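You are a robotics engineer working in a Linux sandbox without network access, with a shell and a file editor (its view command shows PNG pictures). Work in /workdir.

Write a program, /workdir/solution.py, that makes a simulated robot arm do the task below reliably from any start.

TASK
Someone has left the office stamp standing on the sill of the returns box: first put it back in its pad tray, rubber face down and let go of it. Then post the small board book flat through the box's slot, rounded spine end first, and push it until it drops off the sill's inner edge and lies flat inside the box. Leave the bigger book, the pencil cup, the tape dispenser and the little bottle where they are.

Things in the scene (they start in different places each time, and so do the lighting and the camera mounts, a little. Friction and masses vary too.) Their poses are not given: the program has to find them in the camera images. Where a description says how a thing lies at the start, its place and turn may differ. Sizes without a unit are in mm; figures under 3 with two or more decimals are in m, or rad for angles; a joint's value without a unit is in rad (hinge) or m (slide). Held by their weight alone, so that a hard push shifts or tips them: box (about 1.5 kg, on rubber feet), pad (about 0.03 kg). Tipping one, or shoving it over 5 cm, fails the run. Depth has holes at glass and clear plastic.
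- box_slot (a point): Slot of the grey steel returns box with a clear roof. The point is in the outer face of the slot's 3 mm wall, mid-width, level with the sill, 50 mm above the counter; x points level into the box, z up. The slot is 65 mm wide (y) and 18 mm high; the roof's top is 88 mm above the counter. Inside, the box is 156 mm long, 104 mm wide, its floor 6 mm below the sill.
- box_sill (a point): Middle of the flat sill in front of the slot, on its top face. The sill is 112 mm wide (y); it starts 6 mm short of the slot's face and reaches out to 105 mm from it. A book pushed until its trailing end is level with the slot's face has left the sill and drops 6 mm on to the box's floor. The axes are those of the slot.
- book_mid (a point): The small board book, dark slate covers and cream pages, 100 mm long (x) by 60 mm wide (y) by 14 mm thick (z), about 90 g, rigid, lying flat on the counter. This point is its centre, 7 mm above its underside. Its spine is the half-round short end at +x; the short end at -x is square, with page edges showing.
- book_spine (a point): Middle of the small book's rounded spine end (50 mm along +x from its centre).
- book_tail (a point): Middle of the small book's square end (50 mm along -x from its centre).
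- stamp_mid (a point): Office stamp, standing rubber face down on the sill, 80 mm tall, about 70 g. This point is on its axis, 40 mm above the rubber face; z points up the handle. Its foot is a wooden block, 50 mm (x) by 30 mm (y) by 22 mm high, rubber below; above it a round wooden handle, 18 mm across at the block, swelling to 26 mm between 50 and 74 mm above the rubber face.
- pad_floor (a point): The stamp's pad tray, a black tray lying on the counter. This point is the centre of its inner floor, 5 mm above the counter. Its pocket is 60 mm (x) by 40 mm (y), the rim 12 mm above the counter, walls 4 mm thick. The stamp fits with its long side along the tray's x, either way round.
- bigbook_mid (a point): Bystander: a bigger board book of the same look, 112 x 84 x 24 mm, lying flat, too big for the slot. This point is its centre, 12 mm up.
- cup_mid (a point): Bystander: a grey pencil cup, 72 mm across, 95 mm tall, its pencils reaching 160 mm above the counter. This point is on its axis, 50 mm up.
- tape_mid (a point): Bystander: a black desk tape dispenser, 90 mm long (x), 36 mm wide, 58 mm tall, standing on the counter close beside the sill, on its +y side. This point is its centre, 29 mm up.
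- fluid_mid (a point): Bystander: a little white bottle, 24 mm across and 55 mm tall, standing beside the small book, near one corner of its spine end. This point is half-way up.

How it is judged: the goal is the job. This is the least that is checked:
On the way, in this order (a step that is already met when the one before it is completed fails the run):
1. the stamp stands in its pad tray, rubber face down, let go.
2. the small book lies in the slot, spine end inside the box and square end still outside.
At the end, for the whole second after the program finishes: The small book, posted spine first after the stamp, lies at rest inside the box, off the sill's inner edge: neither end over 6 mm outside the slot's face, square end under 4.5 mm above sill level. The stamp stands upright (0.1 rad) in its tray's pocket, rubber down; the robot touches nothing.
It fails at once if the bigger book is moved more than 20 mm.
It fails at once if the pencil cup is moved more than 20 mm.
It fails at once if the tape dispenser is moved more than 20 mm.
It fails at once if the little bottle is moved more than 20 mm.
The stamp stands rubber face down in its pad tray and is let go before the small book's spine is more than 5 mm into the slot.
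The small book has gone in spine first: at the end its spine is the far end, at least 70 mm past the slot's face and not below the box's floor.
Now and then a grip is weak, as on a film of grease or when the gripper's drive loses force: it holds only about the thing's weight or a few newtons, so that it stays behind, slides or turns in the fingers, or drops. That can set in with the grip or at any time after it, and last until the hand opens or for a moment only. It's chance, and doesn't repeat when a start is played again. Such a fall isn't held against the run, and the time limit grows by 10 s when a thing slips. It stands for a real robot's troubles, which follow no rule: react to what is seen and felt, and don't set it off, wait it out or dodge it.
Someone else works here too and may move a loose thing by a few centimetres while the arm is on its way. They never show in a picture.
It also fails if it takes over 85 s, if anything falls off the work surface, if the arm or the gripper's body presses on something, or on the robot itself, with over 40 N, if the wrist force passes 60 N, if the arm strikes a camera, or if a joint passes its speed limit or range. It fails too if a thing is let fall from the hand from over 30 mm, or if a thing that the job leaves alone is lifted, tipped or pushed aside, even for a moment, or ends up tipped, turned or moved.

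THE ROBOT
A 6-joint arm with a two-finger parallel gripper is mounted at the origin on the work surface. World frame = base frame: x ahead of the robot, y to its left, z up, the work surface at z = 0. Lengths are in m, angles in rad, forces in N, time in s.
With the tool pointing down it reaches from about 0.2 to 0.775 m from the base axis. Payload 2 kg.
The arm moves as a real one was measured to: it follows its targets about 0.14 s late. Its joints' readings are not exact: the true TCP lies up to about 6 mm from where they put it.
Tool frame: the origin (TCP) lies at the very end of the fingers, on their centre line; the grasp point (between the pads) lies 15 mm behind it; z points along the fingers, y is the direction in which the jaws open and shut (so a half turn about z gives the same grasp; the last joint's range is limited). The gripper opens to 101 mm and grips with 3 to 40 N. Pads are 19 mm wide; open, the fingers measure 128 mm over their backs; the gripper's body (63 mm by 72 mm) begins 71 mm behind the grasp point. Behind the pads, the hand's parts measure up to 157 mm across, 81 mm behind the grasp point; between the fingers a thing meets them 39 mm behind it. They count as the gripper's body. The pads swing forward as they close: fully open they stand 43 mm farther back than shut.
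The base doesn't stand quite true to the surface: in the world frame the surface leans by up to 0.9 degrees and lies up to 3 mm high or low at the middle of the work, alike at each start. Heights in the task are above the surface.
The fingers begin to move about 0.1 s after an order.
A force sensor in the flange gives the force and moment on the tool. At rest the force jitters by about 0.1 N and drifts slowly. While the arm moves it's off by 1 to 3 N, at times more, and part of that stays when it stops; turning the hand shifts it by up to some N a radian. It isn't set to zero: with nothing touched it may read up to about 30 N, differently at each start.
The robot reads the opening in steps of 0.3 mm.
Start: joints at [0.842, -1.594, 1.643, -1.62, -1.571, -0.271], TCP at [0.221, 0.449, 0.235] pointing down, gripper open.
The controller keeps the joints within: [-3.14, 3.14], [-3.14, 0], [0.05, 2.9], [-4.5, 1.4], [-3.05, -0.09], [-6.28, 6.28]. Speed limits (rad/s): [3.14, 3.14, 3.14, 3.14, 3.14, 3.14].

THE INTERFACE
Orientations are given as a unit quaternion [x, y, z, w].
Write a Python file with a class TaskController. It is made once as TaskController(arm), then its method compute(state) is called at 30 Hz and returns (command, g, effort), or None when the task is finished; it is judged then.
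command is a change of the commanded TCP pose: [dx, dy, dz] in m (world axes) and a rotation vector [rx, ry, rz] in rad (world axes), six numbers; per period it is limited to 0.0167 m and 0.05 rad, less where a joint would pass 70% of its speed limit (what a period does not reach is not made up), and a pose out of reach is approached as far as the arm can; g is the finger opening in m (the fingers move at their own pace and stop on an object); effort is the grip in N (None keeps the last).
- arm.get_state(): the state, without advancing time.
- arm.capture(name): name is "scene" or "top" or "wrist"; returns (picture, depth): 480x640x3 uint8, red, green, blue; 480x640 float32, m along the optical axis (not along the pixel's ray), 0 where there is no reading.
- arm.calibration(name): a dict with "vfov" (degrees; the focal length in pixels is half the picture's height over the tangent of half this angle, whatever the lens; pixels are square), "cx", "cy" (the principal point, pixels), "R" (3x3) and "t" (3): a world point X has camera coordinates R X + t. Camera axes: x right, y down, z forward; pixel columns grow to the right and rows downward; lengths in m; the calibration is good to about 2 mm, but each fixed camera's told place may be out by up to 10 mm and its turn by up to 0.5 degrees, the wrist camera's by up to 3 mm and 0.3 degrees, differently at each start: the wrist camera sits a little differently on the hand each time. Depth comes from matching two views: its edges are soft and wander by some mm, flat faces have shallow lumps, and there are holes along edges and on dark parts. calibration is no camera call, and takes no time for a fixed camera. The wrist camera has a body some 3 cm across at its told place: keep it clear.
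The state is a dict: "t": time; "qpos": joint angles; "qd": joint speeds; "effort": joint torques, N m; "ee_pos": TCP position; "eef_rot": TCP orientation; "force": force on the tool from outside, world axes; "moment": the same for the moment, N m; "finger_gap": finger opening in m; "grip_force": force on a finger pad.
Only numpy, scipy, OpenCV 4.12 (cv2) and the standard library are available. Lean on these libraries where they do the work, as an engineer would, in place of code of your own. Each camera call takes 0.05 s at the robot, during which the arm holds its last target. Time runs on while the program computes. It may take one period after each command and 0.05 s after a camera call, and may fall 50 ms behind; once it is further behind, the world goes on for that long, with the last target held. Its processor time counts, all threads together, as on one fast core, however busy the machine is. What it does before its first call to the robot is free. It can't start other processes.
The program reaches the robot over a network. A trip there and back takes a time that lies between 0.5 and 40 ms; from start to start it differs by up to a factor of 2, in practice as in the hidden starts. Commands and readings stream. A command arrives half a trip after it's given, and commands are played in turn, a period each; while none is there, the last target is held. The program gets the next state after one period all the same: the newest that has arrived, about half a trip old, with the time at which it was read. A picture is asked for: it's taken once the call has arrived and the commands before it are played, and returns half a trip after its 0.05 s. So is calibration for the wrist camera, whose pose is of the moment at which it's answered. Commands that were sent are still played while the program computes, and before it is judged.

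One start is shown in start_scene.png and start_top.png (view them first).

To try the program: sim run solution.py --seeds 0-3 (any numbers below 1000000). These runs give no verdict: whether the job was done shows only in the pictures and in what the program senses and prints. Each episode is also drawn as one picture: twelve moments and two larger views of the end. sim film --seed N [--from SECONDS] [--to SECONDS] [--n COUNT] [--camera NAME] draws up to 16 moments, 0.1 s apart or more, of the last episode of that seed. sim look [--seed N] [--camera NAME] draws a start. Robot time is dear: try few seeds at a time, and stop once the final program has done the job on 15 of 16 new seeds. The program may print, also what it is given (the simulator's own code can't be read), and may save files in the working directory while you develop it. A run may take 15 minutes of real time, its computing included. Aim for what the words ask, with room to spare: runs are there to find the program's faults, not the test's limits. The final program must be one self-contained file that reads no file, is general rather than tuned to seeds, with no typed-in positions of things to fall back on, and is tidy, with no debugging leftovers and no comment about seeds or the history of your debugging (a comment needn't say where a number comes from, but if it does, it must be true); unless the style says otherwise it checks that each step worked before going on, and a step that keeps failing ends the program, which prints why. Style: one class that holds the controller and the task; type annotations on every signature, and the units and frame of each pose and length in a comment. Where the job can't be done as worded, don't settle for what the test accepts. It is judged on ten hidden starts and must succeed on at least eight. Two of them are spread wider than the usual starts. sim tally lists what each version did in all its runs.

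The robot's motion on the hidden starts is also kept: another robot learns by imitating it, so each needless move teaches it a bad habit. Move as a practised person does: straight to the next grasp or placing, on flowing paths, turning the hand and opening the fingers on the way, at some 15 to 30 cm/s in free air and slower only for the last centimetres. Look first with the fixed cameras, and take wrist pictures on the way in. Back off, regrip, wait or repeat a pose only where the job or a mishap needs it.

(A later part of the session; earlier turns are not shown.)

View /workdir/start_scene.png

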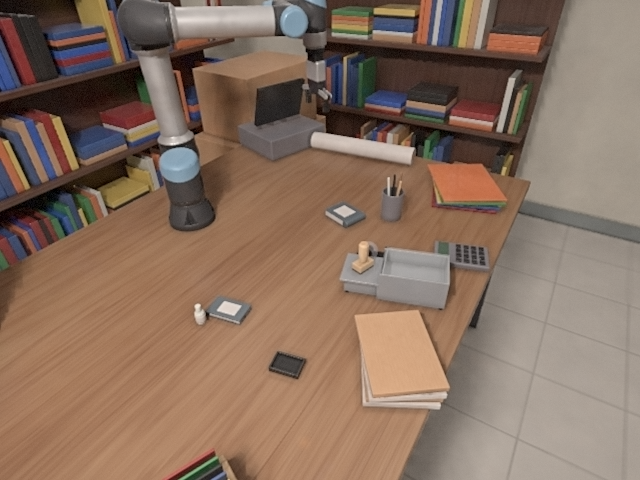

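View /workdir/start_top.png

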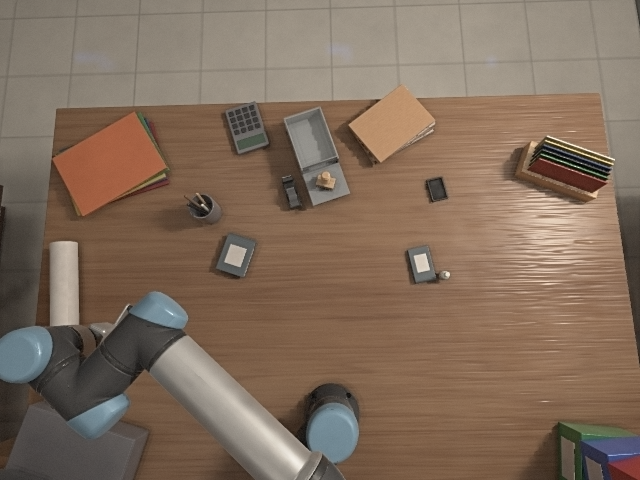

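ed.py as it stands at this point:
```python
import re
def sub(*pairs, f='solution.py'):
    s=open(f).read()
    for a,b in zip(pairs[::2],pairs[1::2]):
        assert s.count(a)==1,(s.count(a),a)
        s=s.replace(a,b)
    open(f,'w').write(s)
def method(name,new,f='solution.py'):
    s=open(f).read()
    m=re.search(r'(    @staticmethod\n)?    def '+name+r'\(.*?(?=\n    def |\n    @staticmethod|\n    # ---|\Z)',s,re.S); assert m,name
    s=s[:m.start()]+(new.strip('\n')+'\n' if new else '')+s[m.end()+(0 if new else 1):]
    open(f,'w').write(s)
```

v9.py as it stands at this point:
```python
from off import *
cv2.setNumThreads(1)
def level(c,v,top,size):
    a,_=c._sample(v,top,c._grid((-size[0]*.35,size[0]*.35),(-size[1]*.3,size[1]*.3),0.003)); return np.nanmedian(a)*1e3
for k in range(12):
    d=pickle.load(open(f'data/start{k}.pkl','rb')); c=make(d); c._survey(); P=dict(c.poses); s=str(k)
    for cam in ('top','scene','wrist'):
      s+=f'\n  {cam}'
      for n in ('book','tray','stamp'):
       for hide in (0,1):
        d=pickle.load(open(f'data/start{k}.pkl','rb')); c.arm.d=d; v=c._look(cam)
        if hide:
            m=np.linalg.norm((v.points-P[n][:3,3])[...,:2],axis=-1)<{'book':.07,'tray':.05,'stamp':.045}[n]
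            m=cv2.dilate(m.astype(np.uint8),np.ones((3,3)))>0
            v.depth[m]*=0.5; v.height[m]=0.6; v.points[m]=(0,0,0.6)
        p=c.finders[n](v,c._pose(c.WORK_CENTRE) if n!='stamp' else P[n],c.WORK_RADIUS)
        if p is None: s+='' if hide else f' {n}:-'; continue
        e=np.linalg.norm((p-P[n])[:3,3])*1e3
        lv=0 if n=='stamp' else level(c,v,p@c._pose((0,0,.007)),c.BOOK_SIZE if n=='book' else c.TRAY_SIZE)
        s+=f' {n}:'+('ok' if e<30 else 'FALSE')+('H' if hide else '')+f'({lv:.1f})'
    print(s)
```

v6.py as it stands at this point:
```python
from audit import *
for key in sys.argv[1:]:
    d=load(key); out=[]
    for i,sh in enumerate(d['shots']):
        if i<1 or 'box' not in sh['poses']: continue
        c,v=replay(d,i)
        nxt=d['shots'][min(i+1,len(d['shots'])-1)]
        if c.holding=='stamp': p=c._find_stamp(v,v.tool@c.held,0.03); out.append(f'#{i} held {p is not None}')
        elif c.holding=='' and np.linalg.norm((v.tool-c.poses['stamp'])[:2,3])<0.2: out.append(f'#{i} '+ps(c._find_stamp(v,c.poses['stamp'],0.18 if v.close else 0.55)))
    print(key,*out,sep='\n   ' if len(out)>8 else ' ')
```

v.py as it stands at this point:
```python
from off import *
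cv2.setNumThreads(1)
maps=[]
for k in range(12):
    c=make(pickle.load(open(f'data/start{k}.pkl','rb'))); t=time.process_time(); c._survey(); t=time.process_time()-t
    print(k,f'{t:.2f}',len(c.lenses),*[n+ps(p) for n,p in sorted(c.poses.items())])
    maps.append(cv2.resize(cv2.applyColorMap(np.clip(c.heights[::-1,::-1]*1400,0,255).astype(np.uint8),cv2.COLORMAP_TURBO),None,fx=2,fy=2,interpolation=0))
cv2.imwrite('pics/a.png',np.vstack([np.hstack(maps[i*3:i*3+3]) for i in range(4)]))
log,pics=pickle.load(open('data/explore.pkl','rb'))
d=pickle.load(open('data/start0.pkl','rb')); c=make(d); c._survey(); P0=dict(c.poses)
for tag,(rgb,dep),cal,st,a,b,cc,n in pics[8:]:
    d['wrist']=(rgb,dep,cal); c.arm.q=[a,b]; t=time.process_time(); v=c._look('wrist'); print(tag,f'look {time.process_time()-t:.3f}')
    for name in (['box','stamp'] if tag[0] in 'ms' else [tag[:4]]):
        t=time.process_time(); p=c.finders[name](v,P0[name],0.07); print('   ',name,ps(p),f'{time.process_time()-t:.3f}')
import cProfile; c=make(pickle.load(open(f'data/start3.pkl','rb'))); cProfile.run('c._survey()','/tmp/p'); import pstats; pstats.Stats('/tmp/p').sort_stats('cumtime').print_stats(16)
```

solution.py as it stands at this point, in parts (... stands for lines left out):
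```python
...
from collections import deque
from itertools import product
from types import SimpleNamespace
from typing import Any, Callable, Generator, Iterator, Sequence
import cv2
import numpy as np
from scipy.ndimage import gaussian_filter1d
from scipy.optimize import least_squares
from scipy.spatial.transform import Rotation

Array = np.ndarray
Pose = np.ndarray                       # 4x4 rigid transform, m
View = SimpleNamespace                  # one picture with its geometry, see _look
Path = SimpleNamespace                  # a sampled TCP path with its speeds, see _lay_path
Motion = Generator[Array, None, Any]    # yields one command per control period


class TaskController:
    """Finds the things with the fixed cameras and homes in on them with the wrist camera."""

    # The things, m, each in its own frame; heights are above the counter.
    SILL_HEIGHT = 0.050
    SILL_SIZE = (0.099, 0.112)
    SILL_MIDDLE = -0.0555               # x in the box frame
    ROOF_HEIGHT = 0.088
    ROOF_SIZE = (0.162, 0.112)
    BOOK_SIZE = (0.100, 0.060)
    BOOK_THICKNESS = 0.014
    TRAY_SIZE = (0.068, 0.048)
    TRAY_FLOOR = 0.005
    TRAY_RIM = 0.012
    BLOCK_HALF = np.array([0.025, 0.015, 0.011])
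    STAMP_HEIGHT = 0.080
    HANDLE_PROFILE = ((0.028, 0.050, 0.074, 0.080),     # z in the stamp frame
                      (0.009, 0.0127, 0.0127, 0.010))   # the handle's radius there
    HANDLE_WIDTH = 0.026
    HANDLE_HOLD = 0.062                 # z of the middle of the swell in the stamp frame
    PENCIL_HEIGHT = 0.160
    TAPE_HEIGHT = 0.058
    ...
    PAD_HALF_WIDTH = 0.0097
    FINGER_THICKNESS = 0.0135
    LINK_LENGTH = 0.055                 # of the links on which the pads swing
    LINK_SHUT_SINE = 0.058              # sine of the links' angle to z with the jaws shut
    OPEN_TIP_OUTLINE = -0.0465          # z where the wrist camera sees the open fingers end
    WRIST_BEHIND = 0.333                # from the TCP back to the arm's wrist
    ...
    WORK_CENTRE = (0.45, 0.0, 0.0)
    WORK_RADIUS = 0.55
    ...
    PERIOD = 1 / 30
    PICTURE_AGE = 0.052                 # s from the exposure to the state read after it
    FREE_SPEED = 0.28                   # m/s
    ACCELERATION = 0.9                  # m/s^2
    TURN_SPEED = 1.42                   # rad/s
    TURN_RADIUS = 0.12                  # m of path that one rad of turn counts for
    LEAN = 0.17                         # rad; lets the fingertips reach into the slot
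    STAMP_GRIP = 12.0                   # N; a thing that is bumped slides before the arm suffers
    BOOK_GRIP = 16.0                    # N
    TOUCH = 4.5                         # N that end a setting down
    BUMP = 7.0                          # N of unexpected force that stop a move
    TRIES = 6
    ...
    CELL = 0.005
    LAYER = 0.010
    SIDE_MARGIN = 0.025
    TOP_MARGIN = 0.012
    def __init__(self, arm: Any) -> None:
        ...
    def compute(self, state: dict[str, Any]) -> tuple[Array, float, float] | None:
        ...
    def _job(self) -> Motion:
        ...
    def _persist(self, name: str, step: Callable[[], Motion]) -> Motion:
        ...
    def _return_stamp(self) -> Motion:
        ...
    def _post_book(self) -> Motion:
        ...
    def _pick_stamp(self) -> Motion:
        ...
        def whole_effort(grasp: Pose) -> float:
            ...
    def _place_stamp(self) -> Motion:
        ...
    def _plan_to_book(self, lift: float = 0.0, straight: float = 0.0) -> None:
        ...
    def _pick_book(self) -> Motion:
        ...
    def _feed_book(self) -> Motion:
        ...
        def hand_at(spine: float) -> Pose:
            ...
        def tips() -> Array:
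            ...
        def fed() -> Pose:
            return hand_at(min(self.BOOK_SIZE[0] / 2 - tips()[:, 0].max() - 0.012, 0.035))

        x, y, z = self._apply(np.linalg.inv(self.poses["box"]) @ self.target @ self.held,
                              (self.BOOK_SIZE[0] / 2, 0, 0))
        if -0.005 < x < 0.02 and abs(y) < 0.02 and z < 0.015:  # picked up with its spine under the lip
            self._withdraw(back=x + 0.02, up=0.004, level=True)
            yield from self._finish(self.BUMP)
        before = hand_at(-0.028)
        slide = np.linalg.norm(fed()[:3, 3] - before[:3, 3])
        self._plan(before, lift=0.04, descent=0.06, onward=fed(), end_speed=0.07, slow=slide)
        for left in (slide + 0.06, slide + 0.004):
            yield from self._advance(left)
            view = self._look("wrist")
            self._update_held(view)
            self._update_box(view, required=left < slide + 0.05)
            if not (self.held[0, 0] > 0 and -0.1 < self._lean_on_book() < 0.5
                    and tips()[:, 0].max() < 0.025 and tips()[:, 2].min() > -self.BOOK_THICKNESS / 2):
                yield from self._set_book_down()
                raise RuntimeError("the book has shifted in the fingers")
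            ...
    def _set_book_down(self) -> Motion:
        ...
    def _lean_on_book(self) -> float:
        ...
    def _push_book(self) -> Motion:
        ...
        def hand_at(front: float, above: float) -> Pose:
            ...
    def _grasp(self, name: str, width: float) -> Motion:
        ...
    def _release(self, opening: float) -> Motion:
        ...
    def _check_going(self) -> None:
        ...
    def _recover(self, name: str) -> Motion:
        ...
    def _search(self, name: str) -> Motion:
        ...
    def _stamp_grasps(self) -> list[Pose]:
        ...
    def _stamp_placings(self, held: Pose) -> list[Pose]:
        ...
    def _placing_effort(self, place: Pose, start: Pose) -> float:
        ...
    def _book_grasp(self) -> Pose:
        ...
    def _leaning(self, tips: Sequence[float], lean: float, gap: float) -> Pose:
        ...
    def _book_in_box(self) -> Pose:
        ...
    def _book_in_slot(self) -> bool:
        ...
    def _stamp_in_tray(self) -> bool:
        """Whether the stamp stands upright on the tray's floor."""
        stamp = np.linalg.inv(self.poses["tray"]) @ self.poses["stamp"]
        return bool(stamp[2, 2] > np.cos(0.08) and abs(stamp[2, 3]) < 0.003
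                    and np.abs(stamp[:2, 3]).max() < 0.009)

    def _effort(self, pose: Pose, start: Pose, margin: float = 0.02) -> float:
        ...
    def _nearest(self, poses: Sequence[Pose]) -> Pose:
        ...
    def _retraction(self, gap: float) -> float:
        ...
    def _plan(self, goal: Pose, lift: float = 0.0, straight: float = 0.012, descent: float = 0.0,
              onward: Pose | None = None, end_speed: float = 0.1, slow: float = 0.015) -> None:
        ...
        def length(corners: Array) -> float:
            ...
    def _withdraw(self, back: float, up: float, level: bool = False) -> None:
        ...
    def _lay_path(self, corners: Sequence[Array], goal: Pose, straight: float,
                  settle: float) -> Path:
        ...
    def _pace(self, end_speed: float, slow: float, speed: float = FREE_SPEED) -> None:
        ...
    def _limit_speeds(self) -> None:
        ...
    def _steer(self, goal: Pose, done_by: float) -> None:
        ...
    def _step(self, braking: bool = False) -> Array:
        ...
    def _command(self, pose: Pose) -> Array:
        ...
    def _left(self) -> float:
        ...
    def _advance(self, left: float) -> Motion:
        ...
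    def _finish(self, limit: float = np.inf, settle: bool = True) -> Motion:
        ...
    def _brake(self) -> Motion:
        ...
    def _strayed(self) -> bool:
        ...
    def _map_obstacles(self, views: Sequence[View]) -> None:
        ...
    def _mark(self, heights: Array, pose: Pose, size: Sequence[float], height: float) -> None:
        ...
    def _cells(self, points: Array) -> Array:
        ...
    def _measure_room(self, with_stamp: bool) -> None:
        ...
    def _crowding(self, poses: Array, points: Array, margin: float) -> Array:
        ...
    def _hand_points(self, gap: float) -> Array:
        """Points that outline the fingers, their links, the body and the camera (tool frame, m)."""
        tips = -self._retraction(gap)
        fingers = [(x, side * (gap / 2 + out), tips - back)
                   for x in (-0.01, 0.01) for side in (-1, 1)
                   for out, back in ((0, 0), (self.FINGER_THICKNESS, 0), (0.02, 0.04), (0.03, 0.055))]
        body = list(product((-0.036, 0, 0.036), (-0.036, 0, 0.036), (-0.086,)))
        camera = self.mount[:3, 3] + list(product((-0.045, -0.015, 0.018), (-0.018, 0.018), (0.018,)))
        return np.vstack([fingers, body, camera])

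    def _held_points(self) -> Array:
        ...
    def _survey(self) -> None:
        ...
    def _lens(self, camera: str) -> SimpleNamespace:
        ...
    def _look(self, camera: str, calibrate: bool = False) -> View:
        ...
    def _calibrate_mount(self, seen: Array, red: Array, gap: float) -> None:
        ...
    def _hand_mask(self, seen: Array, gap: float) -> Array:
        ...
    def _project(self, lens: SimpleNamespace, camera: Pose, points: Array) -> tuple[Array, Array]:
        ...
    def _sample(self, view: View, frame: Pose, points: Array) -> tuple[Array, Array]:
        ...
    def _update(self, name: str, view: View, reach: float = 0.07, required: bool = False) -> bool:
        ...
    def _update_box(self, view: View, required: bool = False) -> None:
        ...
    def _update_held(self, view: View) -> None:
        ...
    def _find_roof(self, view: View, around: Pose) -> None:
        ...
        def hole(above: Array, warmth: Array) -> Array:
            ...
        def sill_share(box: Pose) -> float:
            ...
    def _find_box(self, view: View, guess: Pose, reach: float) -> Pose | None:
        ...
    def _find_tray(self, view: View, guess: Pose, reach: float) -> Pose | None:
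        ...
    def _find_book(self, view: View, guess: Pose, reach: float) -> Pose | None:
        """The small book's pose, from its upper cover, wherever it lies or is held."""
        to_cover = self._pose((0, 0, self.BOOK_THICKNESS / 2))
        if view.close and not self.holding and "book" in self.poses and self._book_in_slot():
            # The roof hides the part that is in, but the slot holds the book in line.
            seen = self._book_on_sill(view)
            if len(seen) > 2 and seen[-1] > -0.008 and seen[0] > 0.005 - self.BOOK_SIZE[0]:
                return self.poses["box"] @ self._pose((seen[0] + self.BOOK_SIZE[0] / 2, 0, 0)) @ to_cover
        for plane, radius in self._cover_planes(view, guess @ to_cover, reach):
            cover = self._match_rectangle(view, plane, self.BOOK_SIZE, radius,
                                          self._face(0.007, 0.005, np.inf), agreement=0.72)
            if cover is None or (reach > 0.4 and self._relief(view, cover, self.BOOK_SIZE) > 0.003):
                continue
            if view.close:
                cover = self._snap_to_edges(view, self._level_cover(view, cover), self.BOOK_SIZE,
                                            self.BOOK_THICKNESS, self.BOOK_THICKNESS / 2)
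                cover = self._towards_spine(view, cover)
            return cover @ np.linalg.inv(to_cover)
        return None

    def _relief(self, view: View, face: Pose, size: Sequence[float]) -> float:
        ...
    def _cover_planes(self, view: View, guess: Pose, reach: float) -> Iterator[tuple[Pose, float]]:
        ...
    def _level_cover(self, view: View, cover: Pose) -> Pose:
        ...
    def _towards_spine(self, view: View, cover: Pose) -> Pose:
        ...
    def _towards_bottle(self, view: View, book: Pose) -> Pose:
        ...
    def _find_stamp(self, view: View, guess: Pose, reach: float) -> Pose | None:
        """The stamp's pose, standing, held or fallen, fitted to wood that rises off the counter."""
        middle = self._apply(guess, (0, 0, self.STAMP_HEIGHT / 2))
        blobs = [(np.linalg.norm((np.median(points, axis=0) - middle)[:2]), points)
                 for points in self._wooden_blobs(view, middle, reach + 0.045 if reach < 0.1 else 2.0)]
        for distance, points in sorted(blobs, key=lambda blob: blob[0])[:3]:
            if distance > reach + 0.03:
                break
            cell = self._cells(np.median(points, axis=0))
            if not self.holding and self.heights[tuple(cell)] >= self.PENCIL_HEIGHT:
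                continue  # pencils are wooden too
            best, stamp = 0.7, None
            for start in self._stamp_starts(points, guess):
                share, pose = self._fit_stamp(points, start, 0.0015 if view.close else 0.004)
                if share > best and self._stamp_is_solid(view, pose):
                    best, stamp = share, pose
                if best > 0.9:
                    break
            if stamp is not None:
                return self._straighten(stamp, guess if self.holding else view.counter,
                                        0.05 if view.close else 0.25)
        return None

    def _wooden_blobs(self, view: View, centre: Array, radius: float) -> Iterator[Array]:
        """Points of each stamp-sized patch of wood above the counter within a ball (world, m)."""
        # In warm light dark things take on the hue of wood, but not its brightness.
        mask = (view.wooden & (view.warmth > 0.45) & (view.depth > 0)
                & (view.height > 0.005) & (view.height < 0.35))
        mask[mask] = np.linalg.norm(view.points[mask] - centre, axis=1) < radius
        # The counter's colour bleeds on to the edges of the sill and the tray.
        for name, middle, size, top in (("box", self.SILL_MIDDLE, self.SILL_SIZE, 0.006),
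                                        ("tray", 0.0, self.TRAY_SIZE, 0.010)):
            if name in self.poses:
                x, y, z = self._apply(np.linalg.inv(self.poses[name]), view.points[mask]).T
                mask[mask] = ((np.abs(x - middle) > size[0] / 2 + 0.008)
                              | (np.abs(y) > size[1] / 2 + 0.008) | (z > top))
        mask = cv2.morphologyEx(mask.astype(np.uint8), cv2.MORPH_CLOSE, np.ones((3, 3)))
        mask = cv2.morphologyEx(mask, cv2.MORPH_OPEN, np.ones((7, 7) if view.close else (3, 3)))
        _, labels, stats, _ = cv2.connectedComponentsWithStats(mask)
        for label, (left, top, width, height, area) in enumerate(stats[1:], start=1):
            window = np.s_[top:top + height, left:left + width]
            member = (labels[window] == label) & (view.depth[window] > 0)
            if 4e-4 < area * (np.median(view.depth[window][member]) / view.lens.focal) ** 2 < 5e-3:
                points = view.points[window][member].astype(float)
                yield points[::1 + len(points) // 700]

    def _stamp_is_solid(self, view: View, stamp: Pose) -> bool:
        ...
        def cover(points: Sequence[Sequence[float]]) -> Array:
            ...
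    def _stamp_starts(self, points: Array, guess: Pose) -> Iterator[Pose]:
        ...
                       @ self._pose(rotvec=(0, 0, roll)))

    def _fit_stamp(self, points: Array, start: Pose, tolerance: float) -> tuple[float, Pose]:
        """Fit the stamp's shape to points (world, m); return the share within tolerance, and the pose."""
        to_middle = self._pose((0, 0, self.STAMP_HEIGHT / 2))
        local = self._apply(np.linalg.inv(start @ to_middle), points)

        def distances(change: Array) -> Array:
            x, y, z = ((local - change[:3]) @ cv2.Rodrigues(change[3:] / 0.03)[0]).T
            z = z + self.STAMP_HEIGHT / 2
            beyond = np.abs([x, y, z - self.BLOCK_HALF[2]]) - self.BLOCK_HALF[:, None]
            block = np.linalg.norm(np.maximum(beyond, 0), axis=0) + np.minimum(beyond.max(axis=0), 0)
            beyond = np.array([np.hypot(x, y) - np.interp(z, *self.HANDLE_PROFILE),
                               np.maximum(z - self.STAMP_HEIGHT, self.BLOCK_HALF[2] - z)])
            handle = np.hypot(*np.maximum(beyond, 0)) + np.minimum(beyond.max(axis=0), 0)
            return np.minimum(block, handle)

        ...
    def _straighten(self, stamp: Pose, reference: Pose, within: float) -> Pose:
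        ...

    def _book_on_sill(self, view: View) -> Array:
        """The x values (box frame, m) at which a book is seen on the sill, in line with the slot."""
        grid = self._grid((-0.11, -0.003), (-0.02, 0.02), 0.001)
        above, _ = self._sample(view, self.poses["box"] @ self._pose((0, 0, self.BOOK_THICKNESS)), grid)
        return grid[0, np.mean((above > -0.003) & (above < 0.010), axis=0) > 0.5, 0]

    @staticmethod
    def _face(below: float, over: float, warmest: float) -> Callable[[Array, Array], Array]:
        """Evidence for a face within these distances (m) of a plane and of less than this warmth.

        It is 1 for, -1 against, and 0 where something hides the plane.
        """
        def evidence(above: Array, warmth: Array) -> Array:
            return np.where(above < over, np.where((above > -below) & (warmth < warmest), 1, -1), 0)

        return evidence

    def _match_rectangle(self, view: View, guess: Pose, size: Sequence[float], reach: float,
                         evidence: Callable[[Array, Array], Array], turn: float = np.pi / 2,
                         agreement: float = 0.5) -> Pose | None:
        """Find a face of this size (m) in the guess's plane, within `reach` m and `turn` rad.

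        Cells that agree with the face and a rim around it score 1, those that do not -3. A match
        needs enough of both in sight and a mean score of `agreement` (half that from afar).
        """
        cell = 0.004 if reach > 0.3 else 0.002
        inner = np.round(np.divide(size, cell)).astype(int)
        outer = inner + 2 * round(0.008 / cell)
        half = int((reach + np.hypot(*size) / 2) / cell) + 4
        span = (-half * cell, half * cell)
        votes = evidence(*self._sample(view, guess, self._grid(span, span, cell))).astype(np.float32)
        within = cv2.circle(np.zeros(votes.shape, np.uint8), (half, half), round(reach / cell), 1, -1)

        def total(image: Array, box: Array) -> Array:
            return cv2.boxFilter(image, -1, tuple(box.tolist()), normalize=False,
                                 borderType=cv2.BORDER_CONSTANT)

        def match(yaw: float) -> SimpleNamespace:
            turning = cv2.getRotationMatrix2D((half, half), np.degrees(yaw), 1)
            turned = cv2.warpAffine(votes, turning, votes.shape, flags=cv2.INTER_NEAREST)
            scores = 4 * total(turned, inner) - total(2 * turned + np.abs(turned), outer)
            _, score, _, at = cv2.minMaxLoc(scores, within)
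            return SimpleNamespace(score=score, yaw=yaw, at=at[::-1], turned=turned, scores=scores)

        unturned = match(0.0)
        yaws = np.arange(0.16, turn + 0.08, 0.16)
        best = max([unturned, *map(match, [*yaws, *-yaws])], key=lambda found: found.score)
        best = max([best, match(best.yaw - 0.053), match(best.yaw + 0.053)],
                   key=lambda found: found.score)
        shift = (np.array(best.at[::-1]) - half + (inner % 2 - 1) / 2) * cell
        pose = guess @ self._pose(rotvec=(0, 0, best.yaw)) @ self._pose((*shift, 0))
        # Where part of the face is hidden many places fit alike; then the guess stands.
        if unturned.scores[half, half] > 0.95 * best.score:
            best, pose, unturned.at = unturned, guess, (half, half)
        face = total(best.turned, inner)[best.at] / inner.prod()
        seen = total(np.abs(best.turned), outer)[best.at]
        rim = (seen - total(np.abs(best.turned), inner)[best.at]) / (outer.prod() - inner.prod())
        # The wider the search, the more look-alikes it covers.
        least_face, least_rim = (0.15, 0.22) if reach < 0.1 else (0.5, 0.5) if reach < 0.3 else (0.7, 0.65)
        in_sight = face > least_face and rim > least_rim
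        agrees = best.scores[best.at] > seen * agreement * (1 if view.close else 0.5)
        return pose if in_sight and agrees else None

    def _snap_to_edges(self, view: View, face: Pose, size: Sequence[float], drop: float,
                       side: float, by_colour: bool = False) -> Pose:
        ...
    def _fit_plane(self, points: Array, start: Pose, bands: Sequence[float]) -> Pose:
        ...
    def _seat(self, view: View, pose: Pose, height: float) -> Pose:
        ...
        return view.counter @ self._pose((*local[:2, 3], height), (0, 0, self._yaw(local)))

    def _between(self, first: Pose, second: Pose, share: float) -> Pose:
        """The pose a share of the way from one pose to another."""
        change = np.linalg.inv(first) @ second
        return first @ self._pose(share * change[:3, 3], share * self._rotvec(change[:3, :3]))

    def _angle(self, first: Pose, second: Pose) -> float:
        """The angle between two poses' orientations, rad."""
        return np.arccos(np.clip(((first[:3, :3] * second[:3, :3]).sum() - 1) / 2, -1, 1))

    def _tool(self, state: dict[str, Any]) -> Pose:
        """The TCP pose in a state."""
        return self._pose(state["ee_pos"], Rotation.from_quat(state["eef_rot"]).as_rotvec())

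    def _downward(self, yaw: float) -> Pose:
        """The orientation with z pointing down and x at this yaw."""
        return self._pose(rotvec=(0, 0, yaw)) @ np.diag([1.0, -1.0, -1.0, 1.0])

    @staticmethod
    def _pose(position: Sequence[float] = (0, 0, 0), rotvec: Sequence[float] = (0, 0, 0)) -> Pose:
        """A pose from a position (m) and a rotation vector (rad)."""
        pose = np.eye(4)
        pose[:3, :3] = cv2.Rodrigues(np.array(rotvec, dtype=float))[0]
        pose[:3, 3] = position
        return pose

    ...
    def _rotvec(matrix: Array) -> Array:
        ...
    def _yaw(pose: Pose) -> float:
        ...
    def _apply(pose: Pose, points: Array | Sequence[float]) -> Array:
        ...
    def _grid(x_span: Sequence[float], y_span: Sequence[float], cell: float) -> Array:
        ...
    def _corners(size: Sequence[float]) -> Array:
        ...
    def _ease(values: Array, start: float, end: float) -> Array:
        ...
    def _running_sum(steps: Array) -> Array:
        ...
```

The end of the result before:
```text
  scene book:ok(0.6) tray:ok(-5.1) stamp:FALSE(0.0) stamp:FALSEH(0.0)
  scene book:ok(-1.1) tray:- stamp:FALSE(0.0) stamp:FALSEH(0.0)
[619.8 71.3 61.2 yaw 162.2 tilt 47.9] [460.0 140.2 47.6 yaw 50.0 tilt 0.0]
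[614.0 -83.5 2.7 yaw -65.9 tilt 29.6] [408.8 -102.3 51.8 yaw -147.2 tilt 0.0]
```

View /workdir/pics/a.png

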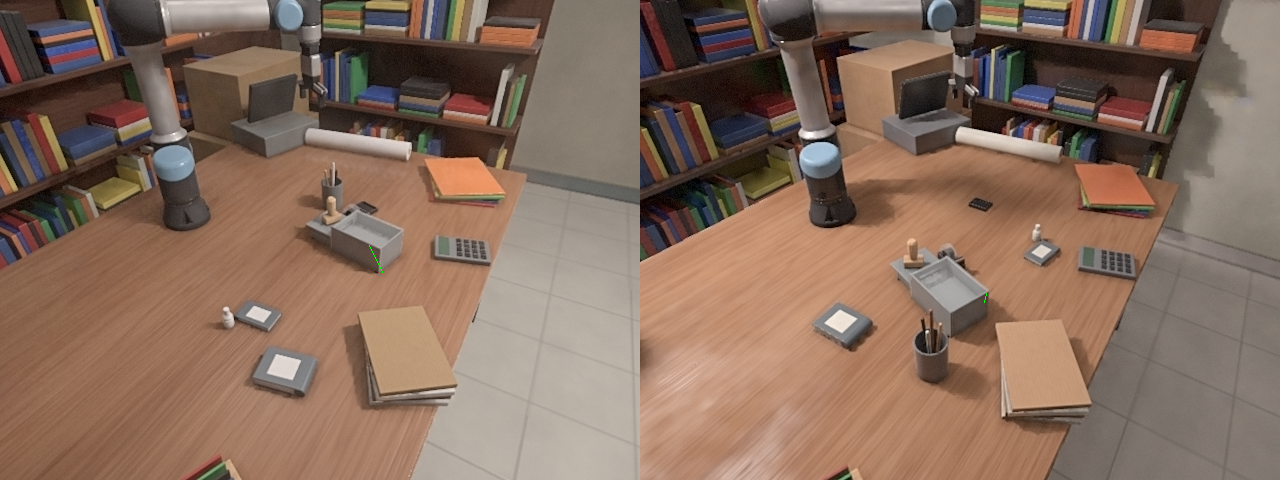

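```bash
cd /workdir && python3 - <<'E'
from ed import *
sub("""        # The counter's colour bleeds on to the edges of the sill and the tray.
        for name, middle, size, top in (("box", self.SILL_MIDDLE, self.SILL_SIZE, 0.006),
""","""        # The counter's colour bleeds on to the edges of the sill, the box and the tray.
        for name, middle, size, top in (("box", self.SILL_MIDDLE, self.SILL_SIZE, 0.006),
                                        ("box", self.ROOF_SIZE[0] / 2, self.ROOF_SIZE, 0.044),
""",
"""        return bool(stamp[2, 2] > np.cos(0.08) and abs(stamp[2, 3]) < 0.003
""","""        return bool(stamp[2, 2] > np.cos(0.08) and -0.0036 < stamp[2, 3] < 0.003
""")
E
python3 v9.py 2>&1 | grep -c FALSE; python3 v9.py 2>&1 | grep top; K="r87376 r37456 r56476 r14260 r73326 r95568 r37460 r51808 r15995 r29672"; cp /tmp/after.txt /tmp/before.txt; python3 v6.py $K > /tmp/after.txt; diff <(tr '#' '\n' </tmp/before.txt | grep -v '^ *$') <(tr '#' '\n' </tmp/after.txt| grep -v '^ *$'); awk 'length>100{print FILENAME": "FNR": "$0}' solution.py; python3 -m pyflakes solution.py; python3 audit.py $K
```

```text
0
  top book:ok(0.7) tray:ok(-5.9) stamp:ok(0.0)
  top book:ok(1.1) tray:ok(-6.7) stamp:ok(0.0)
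  top book:ok(0.8) tray:ok(-6.9) stamp:ok(0.0)
  top book:ok(-0.4) tray:ok(-6.2) stamp:ok(0.0)
  top book:ok(-0.1) tray:ok(-7.2) stamp:ok(0.0)
  top book:ok(0.6) tray:ok(-6.1) stamp:ok(0.0)
  top book:ok(0.5) tray:ok(-5.1) stamp:ok(0.0)
  top book:ok(-0.4) tray:ok(-5.0) stamp:ok(0.0)
  top book:ok(0.1) tray:ok(-6.3) stamp:ok(0.0)
  top book:ok(1.4) tray:ok(-6.9) stamp:ok(0.0)
  top book:ok(1.0) tray:ok(-6.9) stamp:ok(0.0)
  top book:ok(0.9) tray:ok(-6.9) stamp:ok(0.0)
solution.py: 230:             return self._apply(np.linalg.inv(self.held), self._hand_points(self.BOOK_SIZE[1])[[0, 8]])
solution.py: 237:         if -0.005 < x < 0.02 and abs(y) < 0.02 and z < 0.015:  # picked up with its spine under the lip
solution.py: 249:                     and tips()[:, 0].max() < 0.025 and tips()[:, 2].min() > -self.BOOK_THICKNESS / 2):
solution.py: 372:         above = self._pose((*self.poses[name][:2, 3], 0.26)) @ self._downward(self._yaw(self.target))
solution.py: 431:         """The TCP pose with the fingertips at a point (m), the hand leaning back towards -x (rad)."""
solution.py: 456:         return self._angle(pose, start) ** 2 + 10 * crowding + 300 * max(0, wrist - 0.78, 0.26 - wrist)
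solution.py: 493:         points = np.vstack([self._hand_points(0.06 if self.holding else 0.085), self._held_points()])
solution.py: 554:         tilt = self._rotvec((self._pose(rotvec=(0, 0, -spin)) @ goal)[:3, :3] @ self.target[:3, :3].T)
solution.py: 557:         turned = np.cumsum(self._ease(length, first, first + ramp) - self._ease(length, last - ramp, last))
solution.py: 608:         path.poses[:, :3, :3] = (Rotation.from_rotvec(share * self._rotvec(change[:3, :3])).as_matrix()
solution.py: 652:         """Follow the path to its end; ease off and return True if the force changes by `limit` N."""
solution.py: 701:                 clear = view.camera[:3, 3] + rays * (self.TAPE_HEIGHT - view.camera[2, 3]) / rays[:, 2:]
solution.py: 715:         self.heights[cv2.dilate(cup, cv2.getStructuringElement(cv2.MORPH_ELLIPSE, (5, 5))) > 0] = self.PENCIL_HEIGHT
solution.py: 733:             self._mark(heights, self.poses["tray"], self.TRAY_SIZE, self.TRAY_FLOOR + self.STAMP_HEIGHT)
solution.py: 752:                    for out, back in ((0, 0), (self.FINGER_THICKNESS, 0), (0.02, 0.04), (0.03, 0.055))]
solution.py: 754:         camera = self.mount[:3, 3] + list(product((-0.045, -0.015, 0.018), (-0.018, 0.018), (0.018,)))
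solution.py: 862:         lines = [[(self.PAD_HALF_WIDTH, y, self.OPEN_TIP_OUTLINE + z) for z in along] for y in across]
solution.py: 879:         return (local[..., :2] / depth[..., None] * lens.focal + lens.centre).astype(np.float32), depth
solution.py: 953:                                      self.SILL_SIZE, reach, self._face(0.005, 0.005, np.inf), turn=0.2)
solution.py: 956:         sill = self._snap_to_edges(view, sill, self.SILL_SIZE, self.SILL_HEIGHT, 0.002, by_colour=True)
solution.py: 965:             view = View(**vars(view) | {"warmth": cv2.fillConvexPoly(view.warmth.copy(), outline, 1)})
solution.py: 980:                 return self.poses["box"] @ self._pose((seen[0] + self.BOOK_SIZE[0] / 2, 0, 0)) @ to_cover
solution.py: 1000:         """Planes in which the book's cover may lie, likeliest first, each with a search radius (m)."""
solution.py: 1061:                  for points in self._wooden_blobs(view, middle, reach + 0.045 if reach < 0.1 else 2.0)]
solution.py: 1105:         """Whether the depth shows the stamp's inside covered and the room beside its handle free."""
solution.py: 1117:         beside = cover([across * side + (0, 0, z) for side in (-0.024, 0.024) for z in (0.04, 0.055, 0.07)])
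solution.py: 1140:         """Fit the stamp's shape to points (world, m); return the share within tolerance, and the pose."""
solution.py: 1148:             block = np.linalg.norm(np.maximum(beyond, 0), axis=0) + np.minimum(beyond.max(axis=0), 0)
solution.py: 1156:         pose = start @ to_middle @ self._pose(fit.x[:3], fit.x[3:] / 0.03) @ np.linalg.inv(to_middle)
solution.py: 1168:         """The x values (box frame, m) at which a book is seen on the sill, in line with the slot."""
solution.py: 1170:         above, _ = self._sample(view, self.poses["box"] @ self._pose((0, 0, self.BOOK_THICKNESS)), grid)
solution.py: 1197:         votes = evidence(*self._sample(view, guess, self._grid(span, span, cell))).astype(np.float32)
solution.py: 1198:         within = cv2.circle(np.zeros(votes.shape, np.uint8), (half, half), round(reach / cell), 1, -1)
solution.py: 1225:         least_face, least_rim = (0.15, 0.22) if reach < 0.1 else (0.5, 0.5) if reach < 0.3 else (0.7, 0.65)
solution.py: 1287:         """A pose at the same place and yaw, level with the view's counter and `height` m above it."""
solution.py: 1334:         x, y = np.meshgrid(*(np.arange(low, high + cell / 2, cell) for low, high in (x_span, y_span)))
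r87376 label x 20.3 y -0.1 | feed box err [ 0.1  0.5 -0.4] yaw 0.06 dt 0.067 vz -0.09 | stamp in tray [-0.6 -0.5 -1.3 yaw 177.2 tilt 0.0] NF 18 maxF 2.1
r37456 label x 20.8 y 0.3 | feed box err [ 1.8 -0.   0.2] yaw -0.03 dt 0.075 vz -0.09 | stamp in tray [-0.4 -0.5 -1.0 yaw -179.4 tilt 0.0] NF 4 maxF 5.5
r56476 label x 20.8 y -1.1 | feed box err [ 1.   0.1 -0.2] yaw 0.08 dt 0.067 vz -0.08 | stamp in tray [-0.1 -0.5 -1.2 yaw -2.3 tilt 0.0] NF 1 maxF 23.5
r14260 label x 21.3 y -0.5 | feed box err [ 1.3  0.  -0.1] yaw -0.02 dt 0.067 vz -0.09 | stamp in tray [0.3 -0.4 -1.2 yaw 179.8 tilt 0.0] NF 12 maxF 16.8
r73326 label x 20.5 y -1.6 | feed box err [ 0.1 -0.1 -0.6] yaw -0.25 dt 0.075 vz -0.08 | stamp in tray [-0.4 -0.7 -1.1 yaw -0.6 tilt 0.0] NF 0 maxF 11.7
r95568 label x 20.0 y -0.7 | feed box err [ 1.2 -0.   0. ] yaw -0.04 dt 0.075 vz -0.08 | stamp in tray [-2.5 0.2 -1.3 yaw -179.4 tilt 0.0] NF 0 maxF 3.0
r37460 label x 21.3 y -0.5 | feed box err [ 1.5 -0.   0.3] yaw -0.13 dt 0.075 vz -0.09 | stamp in tray [-0.4 0.8 -1.1 yaw 0.5 tilt 0.1] NF 5 maxF 2.6
r51808 label x 20.5 y -0.7 | feed box err [1.6 0.2 0.2] yaw 0.01 dt 0.067 vz -0.08 | stamp in tray [-0.9 -0.7 -1.0 yaw 2.4 tilt 0.0] NF 1 maxF 2.6
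r15995 label x 22.3 y 0.0 | feed box err [ 1.  -0.2  0. ] yaw 0.04 dt 0.067 vz -0.09 | stamp in tray [-0.7 0.1 -1.1 yaw -179.3 tilt 0.0] NF 4 maxF 1.8
r29672 label x 20.0 y -2.0 | feed box err [ 1.4 -0.1  1.9] yaw -0.11 dt 0.058 vz -0.17 | stamp in tray [-0.0 0.7 -1.1 yaw 179.5 tilt 0.0] NF 0 maxF 2.5
```

```bash
cd /workdir && cp solution.py /tmp/pre_tidy.py && python3 v.py > /tmp/v_before.txt 2>&1; python3 - <<'E'
from ed import *
sub(
"""            return self._apply(np.linalg.inv(self.held), self._hand_points(self.BOOK_SIZE[1])[[0, 8]])
""","""            edges = self._hand_points(self.BOOK_SIZE[1])[[0, 8]]
            return self._apply(np.linalg.inv(self.held), edges)
""",
"""        if -0.005 < x < 0.02 and abs(y) < 0.02 and z < 0.015:  # picked up with its spine under the lip
""","""        if -0.005 < x < 0.02 and abs(y) < 0.02 and z < 0.015:  # picked up with its spine in the slot
""",
"""            if not (self.held[0, 0] > 0 and -0.1 < self._lean_on_book() < 0.5
                    and tips()[:, 0].max() < 0.025 and tips()[:, 2].min() > -self.BOOK_THICKNESS / 2):
""","""            if not (self.held[0, 0] > 0 and -0.1 < self._lean_on_book() < 0.5
                    and tips()[:, 0].max() < 0.025
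                    and tips()[:, 2].min() > -self.BOOK_THICKNESS / 2):
""",
"""        above = self._pose((*self.poses[name][:2, 3], 0.26)) @ self._downward(self._yaw(self.target))
""","""        above = self._downward(self._yaw(self.target))
        above[:3, 3] = (*self.poses[name][:2, 3], 0.26)
""",
'''"""The TCP pose with the fingertips at a point (m), the hand leaning back towards -x (rad)."""''',
'''"""The TCP pose for fingertips at a point (m) and a gap (m), leaning towards -x (rad)."""''',
"""        return self._angle(pose, start) ** 2 + 10 * crowding + 300 * max(0, wrist - 0.78, 0.26 - wrist)
""","""        overreach = max(0, wrist - 0.78, 0.26 - wrist)
        return self._angle(pose, start) ** 2 + 10 * crowding + 300 * overreach
""",
"""        points = np.vstack([self._hand_points(0.06 if self.holding else 0.085), self._held_points()])
""","""        gap = 0.06 if self.holding else 0.085
        points = np.vstack([self._hand_points(gap), self._held_points()])
""",
"""        tilt = self._rotvec((self._pose(rotvec=(0, 0, -spin)) @ goal)[:3, :3] @ self.target[:3, :3].T)
""","""        unspun = self._pose(rotvec=(0, 0, -spin)) @ goal
        tilt = self._rotvec(unspun[:3, :3] @ self.target[:3, :3].T)
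""",
"""        turned = np.cumsum(self._ease(length, first, first + ramp) - self._ease(length, last - ramp, last))
""","""        turned = np.cumsum(self._ease(length, first, first + ramp)
                           - self._ease(length, last - ramp, last))
""",
"""        path.poses[:, :3, :3] = (Rotation.from_rotvec(share * self._rotvec(change[:3, :3])).as_matrix()
                                 @ path.poses[:, :3, :3])
""","""        turns = Rotation.from_rotvec(share * self._rotvec(change[:3, :3])).as_matrix()
        path.poses[:, :3, :3] = turns @ path.poses[:, :3, :3]
""",
'''"""Follow the path to its end; ease off and return True if the force changes by `limit` N."""''',
'''"""Follow the path to its end; stop and return True if the force changes by `limit` N."""''',
"""                clear = view.camera[:3, 3] + rays * (self.TAPE_HEIGHT - view.camera[2, 3]) / rays[:, 2:]
                points = np.vstack([points, clear])
""","""                eye = view.camera[:3, 3]
                points = np.vstack([points, eye + rays * (self.TAPE_HEIGHT - eye[2]) / rays[:, 2:]])
""",
"""        self.heights[cv2.dilate(cup, cv2.getStructuringElement(cv2.MORPH_ELLIPSE, (5, 5))) > 0] = self.PENCIL_HEIGHT
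""","""        disc = cv2.getStructuringElement(cv2.MORPH_ELLIPSE, (5, 5))
        self.heights[cv2.dilate(cup, disc) > 0] = self.PENCIL_HEIGHT
""",
"""            self._mark(heights, self.poses["tray"], self.TRAY_SIZE, self.TRAY_FLOOR + self.STAMP_HEIGHT)
""","""            self._mark(heights, self.poses["tray"], self.TRAY_SIZE,
                       self.TRAY_FLOOR + self.STAMP_HEIGHT)
""",
"""        fingers = [(x, side * (gap / 2 + out), tips - back)
                   for x in (-0.01, 0.01) for side in (-1, 1)
                   for out, back in ((0, 0), (self.FINGER_THICKNESS, 0), (0.02, 0.04), (0.03, 0.055))]
""","""        profile = ((0, 0), (self.FINGER_THICKNESS, 0), (0.02, 0.04), (0.03, 0.055))
        fingers = [(x, side * (gap / 2 + out), tips - back)
                   for x in (-0.01, 0.01) for side in (-1, 1) for out, back in profile]
""",
"""        camera = self.mount[:3, 3] + list(product((-0.045, -0.015, 0.018), (-0.018, 0.018), (0.018,)))
        return np.vstack([fingers, body, camera])
""","""        camera = list(product((-0.045, -0.015, 0.018), (-0.018, 0.018), (0.018,)))
        return np.vstack([fingers, body, self.mount[:3, 3] + camera])
""",
"""        lines = [[(self.PAD_HALF_WIDTH, y, self.OPEN_TIP_OUTLINE + z) for z in along] for y in across]
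""","""        lines = [[(self.PAD_HALF_WIDTH, y, self.OPEN_TIP_OUTLINE + z) for z in along]
                 for y in across]
""",
"""        return (local[..., :2] / depth[..., None] * lens.focal + lens.centre).astype(np.float32), depth
""","""        pixels = local[..., :2] / depth[..., None] * lens.focal + lens.centre
        return pixels.astype(np.float32), depth
""",
"""                                     self.SILL_SIZE, reach, self._face(0.005, 0.005, np.inf), turn=0.2)
""","""                                     self.SILL_SIZE, reach, self._face(0.005, 0.005), turn=0.2)
""",
"""self._face(0.007, 0.005, np.inf), agreement""","""self._face(0.007, 0.005), agreement""",
"""    def _face(below: float, over: float, warmest: float) -> Callable[[Array, Array], Array]:
""","""    def _face(below: float, over: float, warmest: float = np.inf) -> Evidence:
""",
"""                         evidence: Callable[[Array, Array], Array], turn: float = np.pi / 2,
""","""                         evidence: Evidence, turn: float = np.pi / 2,
""",
"""Motion = Generator[Array, None, Any]    # yields one command per control period
""","""Motion = Generator[Array, None, Any]    # yields one command per control period
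Evidence = Callable[[Array, Array], Array]  # votes from what _sample returns, see _face
""",
"""        sill = self._snap_to_edges(view, sill, self.SILL_SIZE, self.SILL_HEIGHT, 0.002, by_colour=True)
""","""        sill = self._snap_to_edges(view, sill, self.SILL_SIZE, self.SILL_HEIGHT, 0.002,
                                   by_colour=True)
""",
"""            view = View(**vars(view) | {"warmth": cv2.fillConvexPoly(view.warmth.copy(), outline, 1)})
""","""            view = View(**vars(view))
            view.warmth = cv2.fillConvexPoly(view.warmth.copy(), outline, 1)
""",
"""                return self.poses["box"] @ self._pose((seen[0] + self.BOOK_SIZE[0] / 2, 0, 0)) @ to_cover
""","""                middle = (seen[0] + self.BOOK_SIZE[0] / 2, 0, self.BOOK_THICKNESS / 2)
                return self.poses["box"] @ self._pose(middle)
""",
'''"""Planes in which the book's cover may lie, likeliest first, each with a search radius (m)."""''',
'''"""Planes in which the cover may lie, likeliest first, each with a search radius (m)."""''',
"""        blobs = [(np.linalg.norm((np.median(points, axis=0) - middle)[:2]), points)
                 for points in self._wooden_blobs(view, middle, reach + 0.045 if reach < 0.1 else 2.0)]
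""","""        radius = reach + 0.045 if reach < 0.1 else np.inf
        blobs = [(np.linalg.norm((np.median(points, axis=0) - middle)[:2]), points)
                 for points in self._wooden_blobs(view, middle, radius)]
""",
'''"""Whether the depth shows the stamp's inside covered and the room beside its handle free."""''',
'''"""Whether the depth shows the stamp's inside hidden and free room beside its handle."""''',
"""        beside = cover([across * side + (0, 0, z) for side in (-0.024, 0.024) for z in (0.04, 0.055, 0.07)])
""","""        beside = cover([across * side + (0, 0, z)
                        for side, z in product((-0.024, 0.024), (0.04, 0.055, 0.07))])
""",
'''"""Fit the stamp's shape to points (world, m); return the share within tolerance, and the pose."""''',
'''"""Fit the stamp to points (world, m); return the share within tolerance (m), and its pose."""''',
'''"""Fit the stamp to points (world, m); return the share within tolerance (m), and its pose."""''',
'''"""Fit the stamp to points (world, m): the share of them within tolerance, and its pose."""''',
"""            block = np.linalg.norm(np.maximum(beyond, 0), axis=0) + np.minimum(beyond.max(axis=0), 0)
""","""            block = outside(beyond)
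""",
"""            handle = np.hypot(*np.maximum(beyond, 0)) + np.minimum(beyond.max(axis=0), 0)
            return np.minimum(block, handle)
""","""            return np.minimum(block, outside(beyond))
""",
"""        def distances(change: Array) -> Array:
""","""        def outside(beyond: Array) -> Array:
            # The signed distance to a solid, from how far a point lies beyond each of its faces, m.
            return np.linalg.norm(np.maximum(beyond, 0), axis=0) + np.minimum(beyond.max(axis=0), 0)

        def distances(change: Array) -> Array:
""",
"""        pose = start @ to_middle @ self._pose(fit.x[:3], fit.x[3:] / 0.03) @ np.linalg.inv(to_middle)
        return np.mean(np.abs(fit.fun) < tolerance), pose
""","""        middle = start @ to_middle @ self._pose(fit.x[:3], fit.x[3:] / 0.03)
        return np.mean(np.abs(fit.fun) < tolerance), middle @ np.linalg.inv(to_middle)
""",
'''"""The x values (box frame, m) at which a book is seen on the sill, in line with the slot."""''',
'''"""The x values (box frame, m) at which a book is seen on the sill before the slot."""''',
"""        above, _ = self._sample(view, self.poses["box"] @ self._pose((0, 0, self.BOOK_THICKNESS)), grid)
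""","""        cover = self.poses["box"] @ self._pose((0, 0, self.BOOK_THICKNESS))
        above, _ = self._sample(view, cover, grid)
""",
"""        votes = evidence(*self._sample(view, guess, self._grid(span, span, cell))).astype(np.float32)
        within = cv2.circle(np.zeros(votes.shape, np.uint8), (half, half), round(reach / cell), 1, -1)
""","""        grid = self._grid(span, span, cell)
        votes = evidence(*self._sample(view, guess, grid)).astype(np.float32)
        within = np.zeros(votes.shape, np.uint8)
        cv2.circle(within, (half, half), round(reach / cell), 1, -1)
""",
"""        least_face, least_rim = (0.15, 0.22) if reach < 0.1 else (0.5, 0.5) if reach < 0.3 else (0.7, 0.65)
        in_sight = face > least_face and rim > least_rim
""","""        least = (0.15, 0.22) if reach < 0.1 else (0.5, 0.5) if reach < 0.3 else (0.7, 0.65)
        in_sight = face > least[0] and rim > least[1]
""",
'''"""A pose at the same place and yaw, level with the view's counter and `height` m above it."""''',
'''"""A pose at the same place and yaw, level and `height` m above the view's counter."""''',
"""        x, y = np.meshgrid(*(np.arange(low, high + cell / 2, cell) for low, high in (x_span, y_span)))
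""","""        x, y = np.meshgrid(*(np.arange(low, high + cell / 2, cell)
                             for low, high in (x_span, y_span)))
""",
"""        return self._pose(state["ee_pos"],""","""        return self._pose(state["ee_pos"],""",
"""    def _angle(self, first: Pose, second: Pose) -> float:
""","""    @staticmethod
    def _angle(first: Pose, second: Pose) -> float:
""",
"""# picked up with its spine in the slot""","""# picked up with its spine at the slot""",
)
sub("""        if -0.005 < x < 0.02 and abs(y) < 0.02 and z < 0.015:  # picked up with its spine at the slot
""","""        if -0.005 < x < 0.02 and abs(y) < 0.02 and z < 0.015:
            # Picked up with its spine at the slot, the book must come out before it can rise.
""")
E
awk 'length>100{print FILENAME": "FNR": "$0}' solution.py; python3 v.py > /tmp/v_after.txt 2>&1; diff <(head -12 /tmp/v_before.txt | cut -d' ' -f1,3-) <(head -12 /tmp/v_after.txt| cut -d' ' -f1,3-) && echo same; head -12 /tmp/v_after.txt
python3 - <<'E'
import ast,re
s=open('solution.py').read(); t=ast.parse(s)
for n in ast.walk(t):
    if isinstance(n,ast.FunctionDef):
        if n.returns is None or any(a.annotation is None for a in n.args.args if a.arg!='self'): print('unannotated',n.name)
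        if n.name.startswith('_') and n.name!='__init__' and len(re.findall(r'\b'+n.name+r'\b',s))<2: print('unused',n.name)
for c in re.findall(r'^    ([A-Z_]+) =',s,re.M):
    if len(re.findall(r'\b'+c+r'\b',s))<2: print('unused',c)
E
K="r87376 r37456 r56476 r14260 r73326 r95568 r37460 r51808 r15995 r29672"; cp /tmp/after.txt /tmp/before.txt; python3 v6.py $K > /tmp/after.txt; diff /tmp/before.txt /tmp/after.txt && echo same
```

```text
same
0 0.77 2 book[522.0 392.0 7.0 yaw 180.0 tilt 0.0] box[541.5 0.7 50.0 yaw -21.4 tilt 0.0] stamp[490.4 18.8 48.6 yaw -61.0 tilt 0.0] tray[626.3 -351.3 5.0 yaw -42.8 tilt 0.0]
1 0.67 2 book[355.9 302.7 7.0 yaw 167.8 tilt 0.0] box[546.5 76.2 50.0 yaw -15.3 tilt 0.0] stamp[481.8 94.9 48.8 yaw -97.3 tilt 0.0] tray[563.7 330.9 5.0 yaw -27.5 tilt 0.0]
2 0.59 2 book[447.2 -260.0 7.0 yaw 103.6 tilt 0.0] box[626.1 -19.6 50.0 yaw 18.3 tilt 0.0] stamp[568.7 -60.6 48.6 yaw 115.4 tilt 0.0] tray[573.5 289.4 5.0 yaw 9.2 tilt 0.0]
3 0.60 2 book[594.4 311.6 7.0 yaw 140.3 tilt 0.0] box[622.9 7.2 50.0 yaw 3.0 tilt 0.0] stamp[568.8 8.2 50.1 yaw 46.6 tilt 0.0] tray[446.0 -378.0 5.0 yaw 0.0 tilt 0.0]
4 0.60 2 book[340.7 318.1 7.0 yaw -134.2 tilt 0.0] box[509.7 49.8 50.0 yaw -18.3 tilt 0.0] stamp[461.4 62.7 49.1 yaw -102.6 tilt 0.0] tray[318.0 -386.0 5.0 yaw 0.0 tilt 0.0]
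5 0.61 2 book[571.1 -212.7 7.0 yaw -161.7 tilt 0.0] box[638.2 105.4 50.0 yaw -9.2 tilt 0.0] stamp[588.7 109.5 47.7 yaw 18.7 tilt 0.0] tray[488.0 318.2 5.0 yaw -18.3 tilt 0.0]
6 0.67 2 book[519.3 366.2 7.0 yaw 91.7 tilt 0.0] box[517.5 76.2 50.0 yaw -6.1 tilt 0.0] stamp[456.4 59.7 49.6 yaw 70.2 tilt 0.0] tray[480.6 -396.7 5.0 yaw 27.5 tilt 0.0]
7 0.64 2 book[470.0 -248.0 7.0 yaw 180.0 tilt 0.0] box[511.2 121.8 50.0 yaw -9.2 tilt 0.0] stamp[460.0 140.2 47.6 yaw 50.0 tilt 0.0] tray[489.3 322.0 5.0 yaw -18.3 tilt 0.0]
8 0.70 2 book[554.0 336.0 7.0 yaw 180.0 tilt 0.0] box[556.4 100.2 50.0 yaw 9.2 tilt 0.0] stamp[499.7 97.8 49.6 yaw 84.3 tilt 0.0] tray[399.4 -381.5 5.0 yaw -18.3 tilt 0.0]
9 0.64 2 book[636.9 -248.2 7.0 yaw -131.1 tilt 0.0] box[561.9 16.0 50.0 yaw 9.2 tilt 0.0] stamp[506.4 6.2 47.4 yaw 0.2 tilt 0.0] tray[364.8 240.5 5.0 yaw -36.7 tilt 0.0]
10 0.73 2 book[647.4 182.3 7.0 yaw 88.3 tilt 0.0] box[468.2 -113.5 50.0 yaw -18.3 tilt 0.0] stamp[408.8 -102.3 51.8 yaw -147.2 tilt 0.0] tray[362.0 314.0 5.0 yaw 0.0 tilt 0.0]
11 0.63 2 book[611.3 313.2 7.0 yaw 140.3 tilt 0.0] box[669.7 41.5 50.0 yaw -15.3 tilt 0.0] stamp[606.5 38.7 48.7 yaw -1.7 tilt 0.0] tray[318.4 -346.2 5.0 yaw -18.3 tilt 0.0]
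same
```

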